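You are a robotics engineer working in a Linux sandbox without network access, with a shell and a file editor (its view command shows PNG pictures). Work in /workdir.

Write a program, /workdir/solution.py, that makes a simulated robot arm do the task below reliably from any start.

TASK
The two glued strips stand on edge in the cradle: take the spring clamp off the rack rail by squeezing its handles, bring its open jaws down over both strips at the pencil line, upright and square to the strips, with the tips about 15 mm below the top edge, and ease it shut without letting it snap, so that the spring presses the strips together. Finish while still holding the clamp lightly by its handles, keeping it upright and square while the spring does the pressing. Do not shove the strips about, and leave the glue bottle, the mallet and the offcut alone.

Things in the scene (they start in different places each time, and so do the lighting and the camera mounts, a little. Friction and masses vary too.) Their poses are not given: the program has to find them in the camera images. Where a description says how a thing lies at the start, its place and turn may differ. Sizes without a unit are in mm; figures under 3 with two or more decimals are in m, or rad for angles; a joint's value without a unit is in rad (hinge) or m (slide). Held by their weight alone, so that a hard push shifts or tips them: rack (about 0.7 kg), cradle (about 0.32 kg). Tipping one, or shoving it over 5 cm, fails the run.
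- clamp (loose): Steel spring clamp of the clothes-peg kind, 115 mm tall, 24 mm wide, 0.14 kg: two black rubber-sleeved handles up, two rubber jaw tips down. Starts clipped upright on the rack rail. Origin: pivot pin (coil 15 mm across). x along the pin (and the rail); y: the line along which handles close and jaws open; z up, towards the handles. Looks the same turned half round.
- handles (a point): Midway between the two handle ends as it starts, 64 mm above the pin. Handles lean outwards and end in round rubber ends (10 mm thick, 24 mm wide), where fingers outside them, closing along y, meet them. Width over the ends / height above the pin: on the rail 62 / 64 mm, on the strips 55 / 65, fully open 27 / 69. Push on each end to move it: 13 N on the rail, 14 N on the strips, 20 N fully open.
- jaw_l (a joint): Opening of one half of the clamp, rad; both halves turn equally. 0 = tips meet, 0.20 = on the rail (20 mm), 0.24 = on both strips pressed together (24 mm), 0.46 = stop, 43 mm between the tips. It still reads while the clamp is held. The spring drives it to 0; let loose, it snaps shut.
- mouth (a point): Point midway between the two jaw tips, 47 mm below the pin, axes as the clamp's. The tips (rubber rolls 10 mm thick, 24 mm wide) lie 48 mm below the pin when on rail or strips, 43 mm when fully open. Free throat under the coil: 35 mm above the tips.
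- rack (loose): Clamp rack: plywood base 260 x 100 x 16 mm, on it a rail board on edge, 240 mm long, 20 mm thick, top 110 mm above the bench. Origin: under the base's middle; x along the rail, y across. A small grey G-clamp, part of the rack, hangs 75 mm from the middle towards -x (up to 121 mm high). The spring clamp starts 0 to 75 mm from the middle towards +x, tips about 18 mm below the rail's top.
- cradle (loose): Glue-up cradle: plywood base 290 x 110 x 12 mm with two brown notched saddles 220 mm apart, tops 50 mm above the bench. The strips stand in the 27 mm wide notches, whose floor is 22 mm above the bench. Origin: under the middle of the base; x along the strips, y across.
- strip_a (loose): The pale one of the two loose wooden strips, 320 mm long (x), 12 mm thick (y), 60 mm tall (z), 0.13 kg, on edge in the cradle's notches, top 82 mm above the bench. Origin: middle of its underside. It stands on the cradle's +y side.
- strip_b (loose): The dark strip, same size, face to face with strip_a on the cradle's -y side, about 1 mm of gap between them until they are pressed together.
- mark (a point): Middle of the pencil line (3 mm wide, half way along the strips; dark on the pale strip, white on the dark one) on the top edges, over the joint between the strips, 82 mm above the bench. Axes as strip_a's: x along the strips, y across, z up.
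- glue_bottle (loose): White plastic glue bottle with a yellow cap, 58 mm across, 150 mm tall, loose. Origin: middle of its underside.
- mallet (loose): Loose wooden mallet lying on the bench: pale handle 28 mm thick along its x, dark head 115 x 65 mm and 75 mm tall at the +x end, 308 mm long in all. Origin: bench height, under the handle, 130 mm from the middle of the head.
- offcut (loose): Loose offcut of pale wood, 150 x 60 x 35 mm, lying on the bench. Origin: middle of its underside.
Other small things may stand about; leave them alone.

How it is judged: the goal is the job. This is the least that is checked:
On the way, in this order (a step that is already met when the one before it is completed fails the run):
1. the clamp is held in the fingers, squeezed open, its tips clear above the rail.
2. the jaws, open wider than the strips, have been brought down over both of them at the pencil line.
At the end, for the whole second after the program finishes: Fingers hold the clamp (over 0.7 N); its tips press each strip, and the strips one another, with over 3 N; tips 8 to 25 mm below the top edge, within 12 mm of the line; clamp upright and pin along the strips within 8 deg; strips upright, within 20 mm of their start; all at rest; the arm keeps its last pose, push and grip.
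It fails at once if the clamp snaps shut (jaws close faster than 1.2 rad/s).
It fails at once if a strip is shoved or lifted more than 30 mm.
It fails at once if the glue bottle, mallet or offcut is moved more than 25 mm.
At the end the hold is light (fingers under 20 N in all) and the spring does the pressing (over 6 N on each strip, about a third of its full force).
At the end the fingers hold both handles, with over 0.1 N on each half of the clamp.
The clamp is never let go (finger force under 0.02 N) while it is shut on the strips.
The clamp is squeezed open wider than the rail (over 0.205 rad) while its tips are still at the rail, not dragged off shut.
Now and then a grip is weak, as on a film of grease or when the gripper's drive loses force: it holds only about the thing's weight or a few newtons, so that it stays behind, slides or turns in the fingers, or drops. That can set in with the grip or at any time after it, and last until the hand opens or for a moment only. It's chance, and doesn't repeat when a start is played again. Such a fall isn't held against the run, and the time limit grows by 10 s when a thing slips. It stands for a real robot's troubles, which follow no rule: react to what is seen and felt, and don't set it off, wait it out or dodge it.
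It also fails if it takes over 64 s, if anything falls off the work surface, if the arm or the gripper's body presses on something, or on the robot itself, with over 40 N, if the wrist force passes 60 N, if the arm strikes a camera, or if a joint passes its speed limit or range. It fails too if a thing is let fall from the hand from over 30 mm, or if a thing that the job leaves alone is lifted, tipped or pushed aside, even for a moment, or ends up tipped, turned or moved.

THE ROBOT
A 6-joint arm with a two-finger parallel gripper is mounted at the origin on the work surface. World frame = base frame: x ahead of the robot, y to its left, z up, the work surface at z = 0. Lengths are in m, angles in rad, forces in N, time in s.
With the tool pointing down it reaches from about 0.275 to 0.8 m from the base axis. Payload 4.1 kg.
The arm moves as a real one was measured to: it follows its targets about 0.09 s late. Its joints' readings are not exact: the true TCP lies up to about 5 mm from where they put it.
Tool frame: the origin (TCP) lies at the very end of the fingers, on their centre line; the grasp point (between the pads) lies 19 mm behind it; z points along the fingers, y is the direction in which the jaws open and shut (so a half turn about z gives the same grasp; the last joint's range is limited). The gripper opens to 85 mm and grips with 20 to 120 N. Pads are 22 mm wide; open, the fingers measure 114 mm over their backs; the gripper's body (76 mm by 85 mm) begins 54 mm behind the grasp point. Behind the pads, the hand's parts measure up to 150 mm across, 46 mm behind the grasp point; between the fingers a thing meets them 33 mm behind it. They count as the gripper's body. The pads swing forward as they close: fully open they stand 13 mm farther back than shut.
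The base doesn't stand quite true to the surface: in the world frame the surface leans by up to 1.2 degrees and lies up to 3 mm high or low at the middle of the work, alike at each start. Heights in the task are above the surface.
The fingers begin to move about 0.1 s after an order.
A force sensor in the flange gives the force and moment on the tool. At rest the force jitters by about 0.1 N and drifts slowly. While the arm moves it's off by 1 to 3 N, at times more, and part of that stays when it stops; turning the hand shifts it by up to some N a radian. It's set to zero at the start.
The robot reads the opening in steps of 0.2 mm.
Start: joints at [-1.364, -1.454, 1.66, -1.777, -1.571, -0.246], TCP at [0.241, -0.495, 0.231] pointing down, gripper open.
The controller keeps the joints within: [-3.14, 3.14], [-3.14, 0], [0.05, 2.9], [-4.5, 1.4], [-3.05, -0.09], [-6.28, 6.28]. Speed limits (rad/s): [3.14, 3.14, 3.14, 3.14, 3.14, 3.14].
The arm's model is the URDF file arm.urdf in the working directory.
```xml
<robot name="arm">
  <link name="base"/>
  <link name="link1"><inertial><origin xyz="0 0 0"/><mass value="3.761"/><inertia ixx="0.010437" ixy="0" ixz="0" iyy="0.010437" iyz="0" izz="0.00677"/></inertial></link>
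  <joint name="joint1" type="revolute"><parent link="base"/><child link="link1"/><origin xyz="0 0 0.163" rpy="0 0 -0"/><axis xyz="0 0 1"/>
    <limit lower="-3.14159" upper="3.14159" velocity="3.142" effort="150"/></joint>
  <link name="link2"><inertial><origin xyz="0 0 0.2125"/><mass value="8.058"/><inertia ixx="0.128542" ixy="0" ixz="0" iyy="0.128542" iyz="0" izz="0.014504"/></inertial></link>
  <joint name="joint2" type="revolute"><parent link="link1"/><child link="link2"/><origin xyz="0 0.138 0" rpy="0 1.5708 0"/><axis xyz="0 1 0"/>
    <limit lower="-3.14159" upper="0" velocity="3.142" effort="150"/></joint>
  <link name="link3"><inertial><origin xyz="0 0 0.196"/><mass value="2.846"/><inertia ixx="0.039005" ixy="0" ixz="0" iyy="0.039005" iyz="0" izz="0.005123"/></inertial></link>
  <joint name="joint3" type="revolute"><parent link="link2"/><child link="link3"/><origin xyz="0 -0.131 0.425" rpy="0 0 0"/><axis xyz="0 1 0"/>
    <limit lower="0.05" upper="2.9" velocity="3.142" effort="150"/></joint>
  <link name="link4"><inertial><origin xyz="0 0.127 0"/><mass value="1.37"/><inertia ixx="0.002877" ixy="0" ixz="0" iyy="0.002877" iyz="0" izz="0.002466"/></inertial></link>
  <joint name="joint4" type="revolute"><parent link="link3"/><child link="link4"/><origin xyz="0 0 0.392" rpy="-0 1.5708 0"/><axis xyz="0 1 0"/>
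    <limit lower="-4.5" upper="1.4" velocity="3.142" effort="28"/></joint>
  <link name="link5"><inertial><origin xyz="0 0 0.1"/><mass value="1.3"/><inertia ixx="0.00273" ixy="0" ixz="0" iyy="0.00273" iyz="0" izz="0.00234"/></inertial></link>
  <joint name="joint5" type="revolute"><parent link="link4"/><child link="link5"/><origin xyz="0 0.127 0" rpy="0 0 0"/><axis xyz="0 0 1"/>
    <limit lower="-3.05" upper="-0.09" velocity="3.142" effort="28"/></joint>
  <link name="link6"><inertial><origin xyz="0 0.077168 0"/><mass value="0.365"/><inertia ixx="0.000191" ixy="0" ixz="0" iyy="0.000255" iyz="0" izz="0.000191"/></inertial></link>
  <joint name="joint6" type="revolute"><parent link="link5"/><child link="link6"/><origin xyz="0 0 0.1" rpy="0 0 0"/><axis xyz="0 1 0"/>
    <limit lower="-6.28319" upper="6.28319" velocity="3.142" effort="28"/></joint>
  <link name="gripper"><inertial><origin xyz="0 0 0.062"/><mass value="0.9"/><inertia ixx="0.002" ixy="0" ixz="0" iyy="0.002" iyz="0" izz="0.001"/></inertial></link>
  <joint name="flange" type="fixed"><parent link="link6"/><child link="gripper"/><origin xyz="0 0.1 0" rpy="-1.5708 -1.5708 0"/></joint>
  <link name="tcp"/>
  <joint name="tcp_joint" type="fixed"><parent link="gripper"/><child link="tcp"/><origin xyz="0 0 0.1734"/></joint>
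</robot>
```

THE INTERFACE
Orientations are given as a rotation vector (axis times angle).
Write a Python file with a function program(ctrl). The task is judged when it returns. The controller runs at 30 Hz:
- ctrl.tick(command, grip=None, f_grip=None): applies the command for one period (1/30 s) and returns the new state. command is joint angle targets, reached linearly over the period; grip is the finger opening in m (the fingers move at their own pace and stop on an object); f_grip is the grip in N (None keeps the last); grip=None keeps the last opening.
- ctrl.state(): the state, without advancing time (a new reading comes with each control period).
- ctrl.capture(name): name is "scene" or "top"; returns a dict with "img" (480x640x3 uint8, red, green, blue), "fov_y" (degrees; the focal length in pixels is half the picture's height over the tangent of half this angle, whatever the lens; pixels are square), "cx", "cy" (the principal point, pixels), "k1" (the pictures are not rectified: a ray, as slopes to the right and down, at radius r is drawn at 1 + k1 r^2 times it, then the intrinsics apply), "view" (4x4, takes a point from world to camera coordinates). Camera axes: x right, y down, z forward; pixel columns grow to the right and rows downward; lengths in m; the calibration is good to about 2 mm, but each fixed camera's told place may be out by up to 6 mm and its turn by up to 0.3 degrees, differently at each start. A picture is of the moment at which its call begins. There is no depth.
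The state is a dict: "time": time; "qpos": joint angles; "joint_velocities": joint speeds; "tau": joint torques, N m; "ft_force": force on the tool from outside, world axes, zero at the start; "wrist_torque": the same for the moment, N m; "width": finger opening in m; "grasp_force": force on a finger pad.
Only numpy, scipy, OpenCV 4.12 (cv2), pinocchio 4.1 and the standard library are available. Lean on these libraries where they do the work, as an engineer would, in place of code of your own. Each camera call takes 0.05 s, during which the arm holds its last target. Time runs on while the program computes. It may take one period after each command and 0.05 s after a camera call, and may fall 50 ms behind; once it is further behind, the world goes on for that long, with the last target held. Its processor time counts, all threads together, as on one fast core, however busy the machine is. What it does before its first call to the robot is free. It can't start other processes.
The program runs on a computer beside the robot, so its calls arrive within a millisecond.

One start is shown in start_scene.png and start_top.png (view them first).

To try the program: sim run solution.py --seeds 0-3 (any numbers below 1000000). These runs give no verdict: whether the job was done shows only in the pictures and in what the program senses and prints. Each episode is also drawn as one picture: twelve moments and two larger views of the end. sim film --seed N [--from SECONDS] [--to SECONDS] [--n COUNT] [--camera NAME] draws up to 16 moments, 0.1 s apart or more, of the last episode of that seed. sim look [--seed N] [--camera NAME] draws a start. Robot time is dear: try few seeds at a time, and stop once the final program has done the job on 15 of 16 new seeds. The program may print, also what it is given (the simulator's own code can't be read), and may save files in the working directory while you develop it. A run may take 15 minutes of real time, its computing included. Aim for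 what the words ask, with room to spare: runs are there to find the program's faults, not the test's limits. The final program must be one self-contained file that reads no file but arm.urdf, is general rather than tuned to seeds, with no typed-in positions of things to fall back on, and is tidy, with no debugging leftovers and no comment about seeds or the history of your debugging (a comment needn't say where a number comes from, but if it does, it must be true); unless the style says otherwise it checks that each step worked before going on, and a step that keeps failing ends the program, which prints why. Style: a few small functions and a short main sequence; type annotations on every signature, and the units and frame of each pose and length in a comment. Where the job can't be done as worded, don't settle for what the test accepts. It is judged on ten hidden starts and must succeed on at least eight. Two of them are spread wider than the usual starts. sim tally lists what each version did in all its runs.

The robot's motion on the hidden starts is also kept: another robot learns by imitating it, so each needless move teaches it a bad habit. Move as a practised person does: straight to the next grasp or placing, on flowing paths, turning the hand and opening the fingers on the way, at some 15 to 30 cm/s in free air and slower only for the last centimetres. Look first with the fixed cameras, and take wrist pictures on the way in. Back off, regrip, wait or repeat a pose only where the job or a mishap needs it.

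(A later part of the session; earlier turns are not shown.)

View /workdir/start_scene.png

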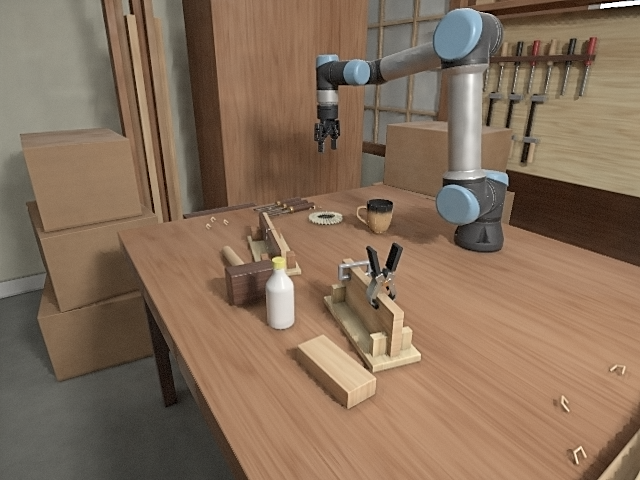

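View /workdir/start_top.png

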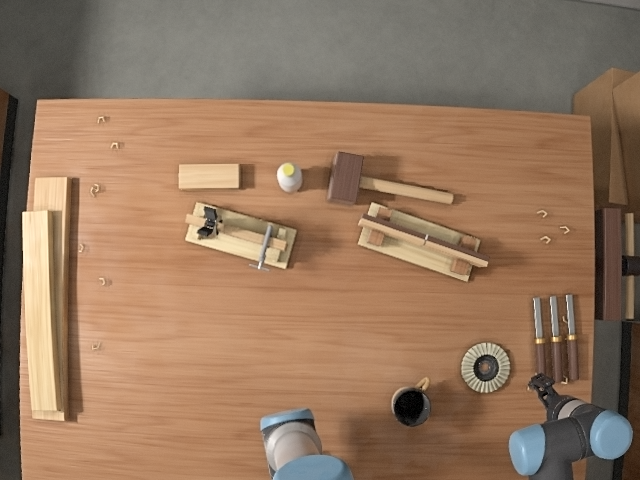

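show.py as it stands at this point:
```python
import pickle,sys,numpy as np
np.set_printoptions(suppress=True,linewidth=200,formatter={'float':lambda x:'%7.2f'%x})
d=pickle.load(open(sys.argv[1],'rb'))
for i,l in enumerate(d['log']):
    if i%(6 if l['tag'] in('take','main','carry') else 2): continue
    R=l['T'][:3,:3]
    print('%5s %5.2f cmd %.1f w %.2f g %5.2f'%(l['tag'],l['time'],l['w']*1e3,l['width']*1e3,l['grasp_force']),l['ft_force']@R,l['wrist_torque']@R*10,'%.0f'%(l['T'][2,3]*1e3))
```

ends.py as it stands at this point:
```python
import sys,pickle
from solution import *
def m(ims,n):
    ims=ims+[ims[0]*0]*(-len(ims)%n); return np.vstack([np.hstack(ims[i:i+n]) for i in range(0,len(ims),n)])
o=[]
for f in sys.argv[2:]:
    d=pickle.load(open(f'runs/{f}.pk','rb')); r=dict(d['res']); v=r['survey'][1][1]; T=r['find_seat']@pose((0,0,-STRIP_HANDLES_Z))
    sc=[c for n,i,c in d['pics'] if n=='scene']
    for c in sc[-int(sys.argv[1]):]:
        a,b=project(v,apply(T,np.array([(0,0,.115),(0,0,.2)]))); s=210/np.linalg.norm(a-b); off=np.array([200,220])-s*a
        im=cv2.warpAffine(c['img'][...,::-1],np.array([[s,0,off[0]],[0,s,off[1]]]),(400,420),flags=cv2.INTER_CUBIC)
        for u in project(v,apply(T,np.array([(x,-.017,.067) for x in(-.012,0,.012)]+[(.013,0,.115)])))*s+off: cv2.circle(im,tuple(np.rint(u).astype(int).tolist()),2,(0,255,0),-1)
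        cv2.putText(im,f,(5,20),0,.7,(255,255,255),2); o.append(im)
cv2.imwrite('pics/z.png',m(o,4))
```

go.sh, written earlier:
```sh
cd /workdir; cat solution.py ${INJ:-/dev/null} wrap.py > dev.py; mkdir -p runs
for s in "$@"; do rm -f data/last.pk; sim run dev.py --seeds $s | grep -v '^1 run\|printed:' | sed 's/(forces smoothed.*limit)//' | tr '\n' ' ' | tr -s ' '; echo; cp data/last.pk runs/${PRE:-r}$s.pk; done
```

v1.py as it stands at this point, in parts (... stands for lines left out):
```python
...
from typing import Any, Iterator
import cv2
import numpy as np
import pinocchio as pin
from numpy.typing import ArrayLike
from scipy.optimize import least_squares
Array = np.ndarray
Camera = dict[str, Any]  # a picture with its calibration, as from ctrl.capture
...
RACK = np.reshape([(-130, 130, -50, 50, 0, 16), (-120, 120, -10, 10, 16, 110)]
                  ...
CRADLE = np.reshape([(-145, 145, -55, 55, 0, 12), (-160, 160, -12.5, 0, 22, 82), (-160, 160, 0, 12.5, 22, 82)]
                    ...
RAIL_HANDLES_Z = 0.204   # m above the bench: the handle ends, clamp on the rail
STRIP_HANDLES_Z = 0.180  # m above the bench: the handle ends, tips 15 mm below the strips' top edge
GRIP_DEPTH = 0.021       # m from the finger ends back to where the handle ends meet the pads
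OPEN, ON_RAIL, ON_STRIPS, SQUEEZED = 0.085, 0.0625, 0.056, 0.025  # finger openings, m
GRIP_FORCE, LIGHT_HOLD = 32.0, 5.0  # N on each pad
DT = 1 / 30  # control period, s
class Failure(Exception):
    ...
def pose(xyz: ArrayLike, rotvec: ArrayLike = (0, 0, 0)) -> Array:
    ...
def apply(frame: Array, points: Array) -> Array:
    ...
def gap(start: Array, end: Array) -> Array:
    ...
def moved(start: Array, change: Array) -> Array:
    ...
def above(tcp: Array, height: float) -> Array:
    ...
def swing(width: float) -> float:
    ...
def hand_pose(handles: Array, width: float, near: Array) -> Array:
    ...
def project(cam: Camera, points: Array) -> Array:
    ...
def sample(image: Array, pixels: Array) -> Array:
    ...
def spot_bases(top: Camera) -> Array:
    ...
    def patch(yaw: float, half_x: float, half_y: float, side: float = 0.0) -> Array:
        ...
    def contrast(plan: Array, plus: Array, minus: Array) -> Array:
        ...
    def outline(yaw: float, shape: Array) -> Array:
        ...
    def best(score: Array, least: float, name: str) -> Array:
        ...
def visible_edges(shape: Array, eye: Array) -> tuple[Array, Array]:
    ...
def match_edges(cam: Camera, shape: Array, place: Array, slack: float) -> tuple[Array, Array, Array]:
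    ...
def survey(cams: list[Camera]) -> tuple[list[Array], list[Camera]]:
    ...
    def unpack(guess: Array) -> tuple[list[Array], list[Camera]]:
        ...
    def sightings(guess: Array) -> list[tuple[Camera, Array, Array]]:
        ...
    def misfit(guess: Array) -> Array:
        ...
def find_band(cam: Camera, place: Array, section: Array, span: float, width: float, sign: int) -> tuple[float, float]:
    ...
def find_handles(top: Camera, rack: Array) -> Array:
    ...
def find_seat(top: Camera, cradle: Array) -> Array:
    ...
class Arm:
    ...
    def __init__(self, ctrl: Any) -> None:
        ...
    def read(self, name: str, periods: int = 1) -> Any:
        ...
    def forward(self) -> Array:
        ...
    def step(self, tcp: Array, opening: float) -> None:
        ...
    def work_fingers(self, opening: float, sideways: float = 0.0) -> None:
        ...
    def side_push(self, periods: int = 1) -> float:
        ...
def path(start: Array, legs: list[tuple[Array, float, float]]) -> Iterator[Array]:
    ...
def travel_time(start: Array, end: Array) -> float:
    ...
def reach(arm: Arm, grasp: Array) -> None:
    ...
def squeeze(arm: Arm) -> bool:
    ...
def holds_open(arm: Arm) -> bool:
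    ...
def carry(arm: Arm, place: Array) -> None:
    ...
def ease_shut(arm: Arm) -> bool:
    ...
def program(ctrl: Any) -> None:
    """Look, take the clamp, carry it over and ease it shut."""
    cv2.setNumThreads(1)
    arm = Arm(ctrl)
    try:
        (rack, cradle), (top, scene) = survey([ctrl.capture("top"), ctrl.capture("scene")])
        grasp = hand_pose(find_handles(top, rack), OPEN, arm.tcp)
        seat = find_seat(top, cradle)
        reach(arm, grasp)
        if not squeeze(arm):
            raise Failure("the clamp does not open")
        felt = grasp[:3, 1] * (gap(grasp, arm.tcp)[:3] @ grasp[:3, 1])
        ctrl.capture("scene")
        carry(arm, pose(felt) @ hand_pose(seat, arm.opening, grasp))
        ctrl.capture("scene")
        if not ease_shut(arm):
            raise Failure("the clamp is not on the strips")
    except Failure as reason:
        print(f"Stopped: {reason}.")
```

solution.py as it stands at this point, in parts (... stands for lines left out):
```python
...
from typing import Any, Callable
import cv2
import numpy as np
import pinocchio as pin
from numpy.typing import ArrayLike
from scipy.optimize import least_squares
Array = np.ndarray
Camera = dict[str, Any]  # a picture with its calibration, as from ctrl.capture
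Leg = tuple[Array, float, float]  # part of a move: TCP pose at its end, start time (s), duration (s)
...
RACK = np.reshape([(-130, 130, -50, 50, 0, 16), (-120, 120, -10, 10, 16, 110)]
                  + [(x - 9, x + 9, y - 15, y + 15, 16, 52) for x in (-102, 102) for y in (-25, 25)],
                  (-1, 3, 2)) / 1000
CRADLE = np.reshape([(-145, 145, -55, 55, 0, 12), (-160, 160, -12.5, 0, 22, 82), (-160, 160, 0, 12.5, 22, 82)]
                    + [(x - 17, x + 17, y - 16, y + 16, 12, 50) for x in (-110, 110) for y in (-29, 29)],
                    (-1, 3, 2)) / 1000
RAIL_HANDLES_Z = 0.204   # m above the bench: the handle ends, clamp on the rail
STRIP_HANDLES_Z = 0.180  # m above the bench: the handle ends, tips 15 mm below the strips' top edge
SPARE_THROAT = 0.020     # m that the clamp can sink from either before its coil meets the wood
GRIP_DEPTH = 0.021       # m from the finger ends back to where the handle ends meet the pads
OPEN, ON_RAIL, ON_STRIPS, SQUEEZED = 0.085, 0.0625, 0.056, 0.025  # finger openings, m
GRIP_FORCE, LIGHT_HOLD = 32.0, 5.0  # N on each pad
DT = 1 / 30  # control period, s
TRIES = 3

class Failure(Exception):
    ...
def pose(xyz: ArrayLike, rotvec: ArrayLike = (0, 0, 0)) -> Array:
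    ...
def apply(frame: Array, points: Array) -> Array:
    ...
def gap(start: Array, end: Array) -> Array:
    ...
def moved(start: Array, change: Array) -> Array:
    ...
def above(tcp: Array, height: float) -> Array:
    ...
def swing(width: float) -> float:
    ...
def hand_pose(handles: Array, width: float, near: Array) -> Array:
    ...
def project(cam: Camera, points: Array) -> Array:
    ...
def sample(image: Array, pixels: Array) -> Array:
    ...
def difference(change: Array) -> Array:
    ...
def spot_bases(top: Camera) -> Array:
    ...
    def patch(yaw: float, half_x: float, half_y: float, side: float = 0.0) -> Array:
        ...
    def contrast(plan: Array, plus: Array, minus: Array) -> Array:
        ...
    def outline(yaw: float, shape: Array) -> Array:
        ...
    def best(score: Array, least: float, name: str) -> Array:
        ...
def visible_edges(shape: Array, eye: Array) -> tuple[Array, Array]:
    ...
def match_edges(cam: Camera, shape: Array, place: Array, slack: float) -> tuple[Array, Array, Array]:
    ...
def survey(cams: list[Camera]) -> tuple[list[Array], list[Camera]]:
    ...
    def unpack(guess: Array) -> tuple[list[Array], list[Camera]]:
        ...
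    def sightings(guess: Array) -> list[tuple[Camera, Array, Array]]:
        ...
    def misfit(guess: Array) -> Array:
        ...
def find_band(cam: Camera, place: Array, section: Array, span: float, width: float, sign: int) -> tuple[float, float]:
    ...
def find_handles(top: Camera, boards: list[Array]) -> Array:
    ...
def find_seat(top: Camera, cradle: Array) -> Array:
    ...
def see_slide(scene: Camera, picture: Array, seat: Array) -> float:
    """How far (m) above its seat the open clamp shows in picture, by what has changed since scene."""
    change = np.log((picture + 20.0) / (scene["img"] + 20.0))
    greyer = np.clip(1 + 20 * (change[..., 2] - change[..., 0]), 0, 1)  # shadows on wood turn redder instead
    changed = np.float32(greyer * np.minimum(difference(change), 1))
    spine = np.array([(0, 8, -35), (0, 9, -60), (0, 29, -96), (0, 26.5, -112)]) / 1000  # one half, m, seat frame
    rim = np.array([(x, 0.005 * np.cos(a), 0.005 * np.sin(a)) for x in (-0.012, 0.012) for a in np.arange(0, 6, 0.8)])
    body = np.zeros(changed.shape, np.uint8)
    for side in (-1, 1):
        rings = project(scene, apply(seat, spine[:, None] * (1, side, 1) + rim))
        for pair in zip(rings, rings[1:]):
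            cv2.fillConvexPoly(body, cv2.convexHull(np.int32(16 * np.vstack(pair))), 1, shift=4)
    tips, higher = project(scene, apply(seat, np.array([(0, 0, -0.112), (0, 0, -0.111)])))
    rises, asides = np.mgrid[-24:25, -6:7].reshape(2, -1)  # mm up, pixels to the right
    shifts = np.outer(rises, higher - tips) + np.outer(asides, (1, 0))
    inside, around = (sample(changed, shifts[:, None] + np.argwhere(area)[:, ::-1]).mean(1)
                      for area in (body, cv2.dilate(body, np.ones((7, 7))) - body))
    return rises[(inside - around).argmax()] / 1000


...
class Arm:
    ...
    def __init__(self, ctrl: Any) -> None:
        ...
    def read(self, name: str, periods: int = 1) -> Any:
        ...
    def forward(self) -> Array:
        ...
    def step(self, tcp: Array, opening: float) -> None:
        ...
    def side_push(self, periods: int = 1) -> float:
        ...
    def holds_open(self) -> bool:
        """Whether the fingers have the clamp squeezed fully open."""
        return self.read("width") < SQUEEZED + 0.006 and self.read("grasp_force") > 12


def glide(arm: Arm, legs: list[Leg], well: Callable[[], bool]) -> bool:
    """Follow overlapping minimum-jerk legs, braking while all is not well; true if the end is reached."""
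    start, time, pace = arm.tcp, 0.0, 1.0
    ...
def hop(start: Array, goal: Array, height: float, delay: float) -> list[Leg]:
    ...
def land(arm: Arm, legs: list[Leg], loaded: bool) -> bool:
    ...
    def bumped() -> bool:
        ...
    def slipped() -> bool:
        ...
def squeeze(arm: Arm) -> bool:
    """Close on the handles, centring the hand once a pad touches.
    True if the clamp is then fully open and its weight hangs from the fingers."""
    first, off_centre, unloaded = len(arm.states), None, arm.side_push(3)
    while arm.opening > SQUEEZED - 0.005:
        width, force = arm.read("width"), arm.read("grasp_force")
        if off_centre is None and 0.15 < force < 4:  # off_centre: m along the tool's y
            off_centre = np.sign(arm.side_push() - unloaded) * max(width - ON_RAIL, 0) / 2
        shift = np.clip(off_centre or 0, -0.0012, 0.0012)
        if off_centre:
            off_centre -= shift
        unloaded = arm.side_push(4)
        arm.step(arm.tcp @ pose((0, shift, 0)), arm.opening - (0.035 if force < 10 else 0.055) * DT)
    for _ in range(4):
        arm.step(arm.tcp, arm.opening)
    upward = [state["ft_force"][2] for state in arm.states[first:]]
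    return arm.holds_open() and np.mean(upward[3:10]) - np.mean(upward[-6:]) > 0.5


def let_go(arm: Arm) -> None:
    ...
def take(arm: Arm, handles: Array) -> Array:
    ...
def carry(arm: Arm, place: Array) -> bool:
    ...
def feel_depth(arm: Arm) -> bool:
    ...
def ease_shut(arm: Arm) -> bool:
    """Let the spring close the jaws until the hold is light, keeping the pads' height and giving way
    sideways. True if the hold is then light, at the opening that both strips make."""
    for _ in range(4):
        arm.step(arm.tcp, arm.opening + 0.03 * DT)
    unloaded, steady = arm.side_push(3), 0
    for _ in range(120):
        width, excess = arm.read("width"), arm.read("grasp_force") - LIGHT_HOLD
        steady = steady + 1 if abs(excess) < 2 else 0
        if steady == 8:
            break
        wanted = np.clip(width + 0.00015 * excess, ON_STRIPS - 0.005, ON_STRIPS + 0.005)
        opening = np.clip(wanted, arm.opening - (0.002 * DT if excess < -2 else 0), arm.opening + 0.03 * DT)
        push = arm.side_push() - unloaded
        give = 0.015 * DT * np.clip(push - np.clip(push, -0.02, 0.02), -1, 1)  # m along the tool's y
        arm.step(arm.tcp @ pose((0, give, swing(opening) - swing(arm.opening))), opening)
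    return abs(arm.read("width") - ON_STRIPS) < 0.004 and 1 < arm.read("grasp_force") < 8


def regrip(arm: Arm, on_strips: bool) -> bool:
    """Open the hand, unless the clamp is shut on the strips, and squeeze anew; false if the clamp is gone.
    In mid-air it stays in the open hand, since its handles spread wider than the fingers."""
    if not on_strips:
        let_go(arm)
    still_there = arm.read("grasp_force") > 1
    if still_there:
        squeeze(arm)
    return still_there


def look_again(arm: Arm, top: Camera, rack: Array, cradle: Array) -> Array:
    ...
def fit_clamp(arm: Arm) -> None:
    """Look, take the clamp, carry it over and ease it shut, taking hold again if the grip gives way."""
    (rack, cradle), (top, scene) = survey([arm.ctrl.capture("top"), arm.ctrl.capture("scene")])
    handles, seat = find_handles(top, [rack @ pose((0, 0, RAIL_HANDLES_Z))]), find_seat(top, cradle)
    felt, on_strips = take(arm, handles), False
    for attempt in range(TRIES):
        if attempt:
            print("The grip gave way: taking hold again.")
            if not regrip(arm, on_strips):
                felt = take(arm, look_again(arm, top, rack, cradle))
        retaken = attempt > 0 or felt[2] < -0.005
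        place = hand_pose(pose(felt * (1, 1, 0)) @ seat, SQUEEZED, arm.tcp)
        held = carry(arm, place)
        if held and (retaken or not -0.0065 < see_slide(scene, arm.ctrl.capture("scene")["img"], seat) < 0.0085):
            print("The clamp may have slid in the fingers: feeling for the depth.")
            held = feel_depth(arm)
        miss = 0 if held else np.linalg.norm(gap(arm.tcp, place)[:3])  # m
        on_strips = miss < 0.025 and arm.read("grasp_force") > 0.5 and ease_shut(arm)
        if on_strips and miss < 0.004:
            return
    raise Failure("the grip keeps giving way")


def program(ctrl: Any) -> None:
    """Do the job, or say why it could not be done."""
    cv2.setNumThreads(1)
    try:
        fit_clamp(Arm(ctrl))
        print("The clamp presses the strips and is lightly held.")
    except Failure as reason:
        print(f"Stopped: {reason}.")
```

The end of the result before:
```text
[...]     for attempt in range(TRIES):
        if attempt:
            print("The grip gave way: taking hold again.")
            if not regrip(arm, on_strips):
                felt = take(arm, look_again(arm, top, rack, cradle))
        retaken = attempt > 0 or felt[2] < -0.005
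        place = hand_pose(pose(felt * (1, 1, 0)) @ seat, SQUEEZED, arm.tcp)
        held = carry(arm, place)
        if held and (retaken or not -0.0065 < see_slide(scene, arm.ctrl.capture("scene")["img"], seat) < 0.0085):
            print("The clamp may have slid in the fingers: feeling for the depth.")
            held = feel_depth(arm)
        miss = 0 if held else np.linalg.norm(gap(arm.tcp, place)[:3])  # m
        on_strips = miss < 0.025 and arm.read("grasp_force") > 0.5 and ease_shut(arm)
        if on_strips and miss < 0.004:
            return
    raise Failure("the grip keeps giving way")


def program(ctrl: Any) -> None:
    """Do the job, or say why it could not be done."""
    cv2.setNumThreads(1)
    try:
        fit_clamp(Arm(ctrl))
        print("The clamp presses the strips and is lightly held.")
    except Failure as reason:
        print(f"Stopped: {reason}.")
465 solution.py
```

```bash
cd /workdir; python3 show.py runs/f12.pk | awk '$2>7.6' | awk 'NR%2' 
```

```text
carry  7.69 cmd 19.2 w 24.51 g 32.90 [  -0.54    0.47    0.85] [   0.28   -0.52    0.02] 259
carry  8.09 cmd 19.2 w 24.51 g 32.91 [  -1.12    1.59    1.17] [   0.12   -0.99   -0.01] 242
carry  8.49 cmd 19.2 w 24.51 g 32.90 [  -1.94    0.45    1.83] [   0.06   -0.29   -0.35] 189
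carry  8.89 cmd 39.0 w 29.53 g 18.72 [  -0.46    1.27    0.85] [   0.31    0.15   -0.24] 164
ease_shut  9.03 cmd 51.0 w 41.49 g 16.30 [  -1.07    0.59    1.05] [   0.27    0.27   -0.28] 162
ease_shut  9.16 cmd 56.5 w 53.46 g 13.86 [  -1.01    0.62    0.43] [   0.68    0.16   -0.20] 162
ease_shut  9.29 cmd 56.5 w 56.55 g  3.21 [  -0.91    0.38    1.65] [   0.05    0.09   -0.21] 162
ease_shut  9.43 cmd 56.5 w 56.55 g  3.39 [  -0.43    1.36   -0.07] [  -0.93    0.02   -0.09] 161
squeeze  9.56 cmd 56.5 w 56.55 g  3.47 [  -0.47    0.83   -1.28] [  -1.21   -0.03    0.04] 161
squeeze  9.69 cmd 56.5 w 56.55 g  3.47 [  -0.22    1.23   -1.11] [  -1.26    0.03   -0.03] 161
squeeze  9.82 cmd 56.5 w 56.55 g  3.47 [  -0.22    1.02   -1.25] [  -1.32    0.10   -0.07] 161
squeeze  9.96 cmd 56.5 w 56.55 g  3.47 [  -0.38    1.03   -0.92] [  -1.30    0.08    0.01] 161
ease_shut 10.16 cmd 56.5 w 56.55 g  3.44 [  -0.78    0.74   -0.99] [  -1.06    0.03   -0.04] 161
ease_shut 10.29 cmd 56.5 w 56.55 g  3.51 [  -0.29    1.28   -1.46] [  -1.72    0.10   -0.12] 161
squeeze 10.43 cmd 56.5 w 56.55 g  3.65 [  -0.20    1.53   -3.72] [  -2.46    0.26   -0.16] 161
squeeze 10.56 cmd 56.5 w 56.55 g  3.66 [  -0.47    1.51   -3.95] [  -2.52    0.24   -0.15] 161
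squeeze 10.69 cmd 56.5 w 56.55 g  3.66 [  -0.62    1.00   -3.91] [  -2.54    0.13   -0.06] 161
squeeze 10.82 cmd 56.5 w 56.55 g  3.66 [  -0.25    1.50   -4.08] [  -2.56    0.22   -0.08] 161
ease_shut 10.96 cmd 56.5 w 56.55 g  3.64 [  -0.47    1.84   -3.74] [  -2.24    0.09   -0.07] 161
ease_shut 11.09 cmd 56.5 w 56.55 g  3.69 [  -0.56    1.29   -4.53] [  -2.68    0.15   -0.09] 161
ease_shut 11.22 cmd 56.5 w 56.55 g  3.82 [   0.08    1.81   -6.14] [  -3.62    0.03    0.08] 160
```

```bash
cd /workdir; python3 - <<'E'
s=open('solution.py').read()
def rep(a,b):
    global s
    assert s.count(a)==1,a
    s=s.replace(a,b)
rep('''            break
        wanted''','''            break
        arm.opening = max(arm.opening, width - 0.0005)  # catch up if the spring has forced the fingers apart
        wanted''')
rep('''    return abs(arm.read("width") - ON_STRIPS) < 0.004 and 1 < arm.read("grasp_force") < 8
''','''    return arm.holds_lightly()
''')
rep("True if the hold is then light, at the opening that both strips make.","True if they have shut on both strips.")
rep('''self.read("grasp_force") > 12
''','''self.read("grasp_force") > 12

    def holds_lightly(self) -> bool:
        """Whether the fingers rest lightly on the handles, at the opening that both strips make."""
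        return abs(self.read("width") - ON_STRIPS) < 0.004 and 1 < self.read("grasp_force") < 8
''')
rep("def regrip(arm: Arm, on_strips: bool) -> bool:",'''def put_on(arm: Arm, scene: Camera, seat: Array, felt: Array, retaken: bool) -> bool:
    """Carry the clamp to the pose seat, corrected by the level part of felt (m, world), make sure of
    its depth and ease it shut. False if the grip gave way before it was in place."""
    place = hand_pose(pose(felt * (1, 1, 0)) @ seat, SQUEEZED, arm.tcp)
    held = carry(arm, place)
    if held and (retaken or not -0.0065 < see_slide(scene, arm.ctrl.capture("scene")["img"], seat) < 0.0085):
        print("The clamp may have slid in the fingers: feeling for the depth.")
        held = feel_depth(arm)
    miss = 0 if held else np.linalg.norm(gap(arm.tcp, place)[:3])  # m
    over_strips = miss < 0.025 and arm.read("grasp_force") > 0.5
    return over_strips and ease_shut(arm) and miss < 0.004


def regrip(arm: Arm) -> bool:''')
rep("    if not on_strips:\n","    if not arm.holds_lightly():\n")
a=s.index("    felt, on_strips = take"); b=s.index('    raise Failure("the grip keeps')
s=s[:a]+'''    felt = take(arm, handles)
    for attempt in range(TRIES):
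        if attempt:
            print("The grip gave way: taking hold again.")
            if not regrip(arm):
                felt = take(arm, look_again(arm, top, rack, cradle))
        if put_on(arm, scene, seat, felt, retaken=attempt > 0 or felt[2] < -0.005):
            return
'''+s[b:]
rep("# m that the clamp can sink from either before its coil meets the wood","# m that the clamp can sink from there before its coil meets the strips")
open('solution.py','w').write(s)
E
INJ=inj_late.py PRE=f bash go.sh 12; bash go.sh 100 101 102;  python3 ends.py 1 f12 r100 r101 r102
```

View /workdir/pics/z.png

```text
seed 12: ran (17.36 s, 0.56 s of it while the program computed) peaks : {'wrist_N': 13.35, 'joint_speed': 0.37} The grip gave way: taking hold again. The clamp may have slid in the fingers: feeling for the depth. The clamp presses the strips and is lightly held. t 16.0 w 56.2 g 4.6 felt 8.6 give 0.4 dF [-0.4 0.6 1.7] [-0.01 -0.01 -0. ] carry g 18.12..32.96 [] seed 12 drawn, picture: /workdir/pics/film_39_12.png 
seed 100: ran (18.14 s, 0.62 s of it while the program computed) peaks : {'wrist_N': 12.08, 'joint_speed': 0.39} The clamp may have slid in the fingers: feeling for the depth. The clamp presses the strips and is lightly held. t 16.7 w 55.8 g 5.1 felt 1.9 give -3.8 dF [ 0.6 -0.9 -0.1] [-0.02 0.01 -0. ] carry g 32.15..32.17 [np.float64(0.013)] seed 100 drawn, picture: /workdir/pics/film_40_100.png 
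seed 101: ran (11.84 s, 0.59 s of it while the program computed) peaks : {'wrist_N': 4.8, 'joint_speed': 0.38} The clamp presses the strips and is lightly held. t 10.4 w 56.2 g 4.6 felt 4.9 give -0.0 dF [ 0.5 -0.1 0.7] [ 0.02 -0.01 0.01] carry g 33.08..33.09 [np.float64(0.0)] seed 101 drawn, picture: /workdir/pics/film_41_101.png 
seed 102: ran (13.69 s, 0.57 s of it while the program computed) peaks : {'wrist_N': 4.2, 'joint_speed': 0.38} The clamp presses the strips and is lightly held. t 12.3 w 56.2 g 4.9 felt 5.5 give -1.0 dF [ 0.5 -0. 1.1] [ 0.01 0. -0. ] carry g 33.29..33.29 [np.float64(0.003)] seed 102 drawn, picture: /workdir/pics/film_42_102.png
```

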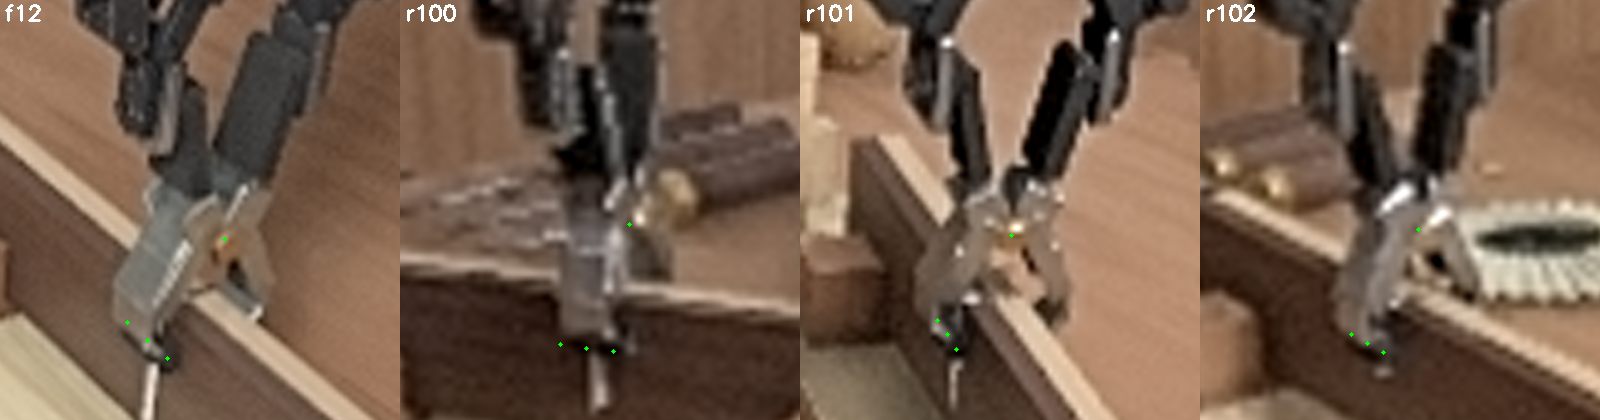

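```bash
cd /workdir; cat > t6.py <<'E'
import pickle,sys
from solution import *
for f in sys.argv[1:]:
    d=pickle.load(open(f'runs/{f}.pk','rb')); r=dict(d['res']); L=lambda t:[l for l in d['log'] if l['tag']==t]
    e=L('ease_shut'); p=np.array([-l['wrist_torque']@l['T'][:3,0] for l in e]); p-=p[1:4].mean(); i=np.argmax(abs(p)>.05)
    fz=np.array([l['ft_force'][2] for l in L('squeeze')]); fd=L('feel_depth')
    H,S=r['find_handles'],r['find_seat']; yaw=lambda T:np.degrees(np.arctan2(T[1,0],T[0,0]))
    print('%5s'%f,'rack %.2f %5.2f %3.0f cradle %.2f %5.2f %3.0f'%(*H[:2,3],yaw(H),*S[:2,3],yaw(S)),'side err %5.1f'%(np.sign(p[i])*(53.5-e[i]['width']*1e3)*.33 if i else 0),'peak push N %.1f'%(abs(p).max()/.3),'weight %.2f'%(fz[3:10].mean()-fz[-6:].mean()),'probe net %.1f'%(1e3*(fd[-1]['T'][2,3]-fd[0]['T'][2,3])-.5) if fd else '')
E
python3 t6.py r0 r1 r2 r4 r5 r6 r7 r8 r9 r10 r11 r12 r13 r14 r15 r100 r101 r102 c13 d14 e9 b7
```

```text
   r0 rack 0.51  0.29  68 cradle 0.53 -0.08  96 side err  -3.1 peak push N 1.0 weight 1.91 
   r1 rack 0.58 -0.18 110 cradle 0.60  0.29  83 side err   0.5 peak push N 0.2 weight 0.63 
   r2 rack 0.55  0.35  71 cradle 0.58 -0.24  69 side err  -3.1 peak push N 1.2 weight 1.93 
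   r4 rack 0.65  0.24  71 cradle 0.50 -0.32  54 side err  -1.2 peak push N 0.5 weight 1.51 
   r5 rack 0.56 -0.27  80 cradle 0.62  0.28  67 side err   1.2 peak push N 0.4 weight 0.92 
   r6 rack 0.43  0.33  84 cradle 0.64 -0.23  60 side err  -1.5 peak push N 0.5 weight 1.57 
   r7 rack 0.61 -0.12  77 cradle 0.57  0.34  89 side err   0.6 peak push N 0.2 weight 1.05 
   r8 rack 0.47  0.33 103 cradle 0.51 -0.25  71 side err  -1.8 peak push N 0.7 weight 1.82 
   r9 rack 0.56 -0.06 103 cradle 0.48  0.25 118 side err   2.8 peak push N 0.7 weight 1.44 
  r10 rack 0.64  0.23  74 cradle 0.51 -0.28 107 side err  -3.5 peak push N 1.2 weight 1.72 
  r11 rack 0.46  0.27  69 cradle 0.54 -0.22  49 side err  -1.0 peak push N 0.4 weight 1.45 
  r12 rack 0.45 -0.12  75 cradle 0.56  0.31  81 side err   1.5 peak push N 0.4 weight 2.01 
  r13 rack 0.48 -0.11  79 cradle 0.47  0.31  85 side err   1.2 peak push N 0.4 weight 1.99 
  r14 rack 0.45 -0.25 107 cradle 0.59  0.18 101 side err   0.6 peak push N 0.3 weight 1.07 
  r15 rack 0.52  0.38  69 cradle 0.56 -0.31  60 side err  -2.1 peak push N 1.4 weight 1.66 
 r100 rack 0.57  0.37  69 cradle 0.54 -0.32 120 side err  -7.4 peak push N 1.7 weight 2.08 probe net -1.0
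 r101 rack 0.41 -0.15  94 cradle 0.47  0.14  65 side err   0.0 peak push N 0.2 weight 1.87 
 r102 rack 0.42  0.16  81 cradle 0.48 -0.26  90 side err  -2.6 peak push N 0.7 weight 1.60 
  c13 rack 0.48 -0.11  79 cradle 0.47  0.31  85 side err   1.1 peak push N 0.4 weight 1.30 probe net 11.0
  d14 rack 0.45 -0.25 107 cradle 0.59  0.19 101 side err  -0.4 peak push N 0.3 weight 1.49 probe net -2.5
   e9 rack 0.56 -0.06 102 cradle 0.48  0.25 119 side err  -0.1 peak push N 0.3 weight 1.73 probe net -2.0
   b7 rack 0.62 -0.13  77 cradle 0.57  0.34  89 side err  -6.7 peak push N 1.9 weight 1.71 probe net -10.5
```

```bash
cd /workdir; python3 - <<'E'
s=open('solution.py').read()
def rep(a,b):
    global s
    assert s.count(a)==1,a
    s=s.replace(a,b)
rep('''not -0.0065 < see_slide(scene, arm.ctrl.capture("scene")["img"], seat) < 0.0085''','''see_slide(scene, arm.ctrl.capture("scene")["img"], seat) > 0.0065''')
rep("How far (m) above its seat","How far (m) below its seat")
rep("return rises[","return -rises[")
rep('''        opening = np.clip(wanted, arm.opening - (0.002 * DT if excess < -2 else 0), arm.opening + 0.03 * DT)
        push = arm.side_push() - unloaded
''','''        push = arm.side_push() - unloaded
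        rate = np.interp(abs(push), (0.1, 0.3), (0.03, 0.008))  # m/s, slower while one jaw leans on the strips
        opening = np.clip(wanted, arm.opening - (0.002 * DT if excess < -2 else 0), arm.opening + rate * DT)
''')
rep("for _ in range(120):","for _ in range(180):")
rep("upward[-6:]) > 0.5","upward[-6:]) > 0.4")
rep('''    try:
        fit_clamp(Arm(ctrl))
        print("The clamp presses the strips and is lightly held.")
''','''    arm = Arm(ctrl)
    try:
        fit_clamp(arm)
        print(f"The clamp is on the strips, held with {arm.read('grasp_force'):.1f} N on each handle.")
''')
open('solution.py','w').write(s)
E
cat > crop.py <<'E'
import sys,glob,cv2,numpy as np
o=[]
for s in range(int(sys.argv[1]),int(sys.argv[2])+1):
    im=cv2.imread(sorted(glob.glob(f'pics/film_*_{s}.png'))[-1]); end=im[675:,600:]; first=cv2.resize(im[:225,:300],(600,450))
    blk=lambda a:(a.max(2)<75)&(a[...,2].astype(int)-a[...,0]<10)
    k=cv2.morphologyEx(np.uint8(blk(end)&(first[...,2].astype(int)-end[...,2]>35)),cv2.MORPH_OPEN,np.ones((5,5)))
    y,x=np.argwhere(k)[-1]
    c=cv2.resize(cv2.getRectSubPix(end,(110,130),(float(x),float(y+10))),None,fx=4,fy=4,interpolation=cv2.INTER_CUBIC); cv2.putText(c,str(s),(5,22),0,.7,(255,255,255),2)
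    o.append(np.vstack([c,im[675+120:675+340,60:500]]))
cv2.imwrite('pics/z.png',np.vstack([np.hstack(o[i:i+4]) for i in range(0,len(o),4)]))
E
sim run solution.py --seeds 200-207 | grep -v 'printed:\|drawn' | sed 's/(forces smoothed.*limit)//'; python3 crop.py 200 207
```

View /workdir/pics/z.png

```text
seed 200: ran (13.86 s, 0.57 s of it while the program computed)
  peaks : {'wrist_N': 4.12, 'joint_speed': 0.37}
    The clamp is on the strips, held with 4.7 N on each handle.
seed 201: ran (14.42 s, 0.57 s of it while the program computed)
  peaks : {'wrist_N': 3.63, 'joint_speed': 0.31}
    The clamp is on the strips, held with 4.8 N on each handle.
seed 202: ran (13.32 s, 0.54 s of it while the program computed)
  peaks : {'wrist_N': 4.12, 'joint_speed': 0.34}
    The clamp is on the strips, held with 4.9 N on each handle.
seed 203: ran (14.01 s, 0.59 s of it while the program computed)
  peaks : {'wrist_N': 4.01, 'joint_speed': 0.41}
    The clamp is on the strips, held with 4.6 N on each handle.
seed 204: ran (14.84 s, 0.46 s of it while the program computed)
  peaks : {'wrist_N': 3.98, 'joint_speed': 0.37}
    The clamp is on the strips, held with 4.8 N on each handle.
seed 205: ran (15.06 s, 0.61 s of it while the program computed)
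  peaks : {'wrist_N': 3.43, 'joint_speed': 0.41}
    The clamp is on the strips, held with 5.1 N on each handle.
seed 206: ran (14.92 s, 0.57 s of it while the program computed)
  peaks : {'wrist_N': 3.93, 'joint_speed': 0.34}
    The clamp is on the strips, held with 4.6 N on each handle.
seed 207: ran (14.18 s, 0.6 s of it while the program computed)
  peaks : {'wrist_N': 5.08, 'joint_speed': 0.32}
    The clamp is on the strips, held with 4.9 N on each handle.
8 run
```

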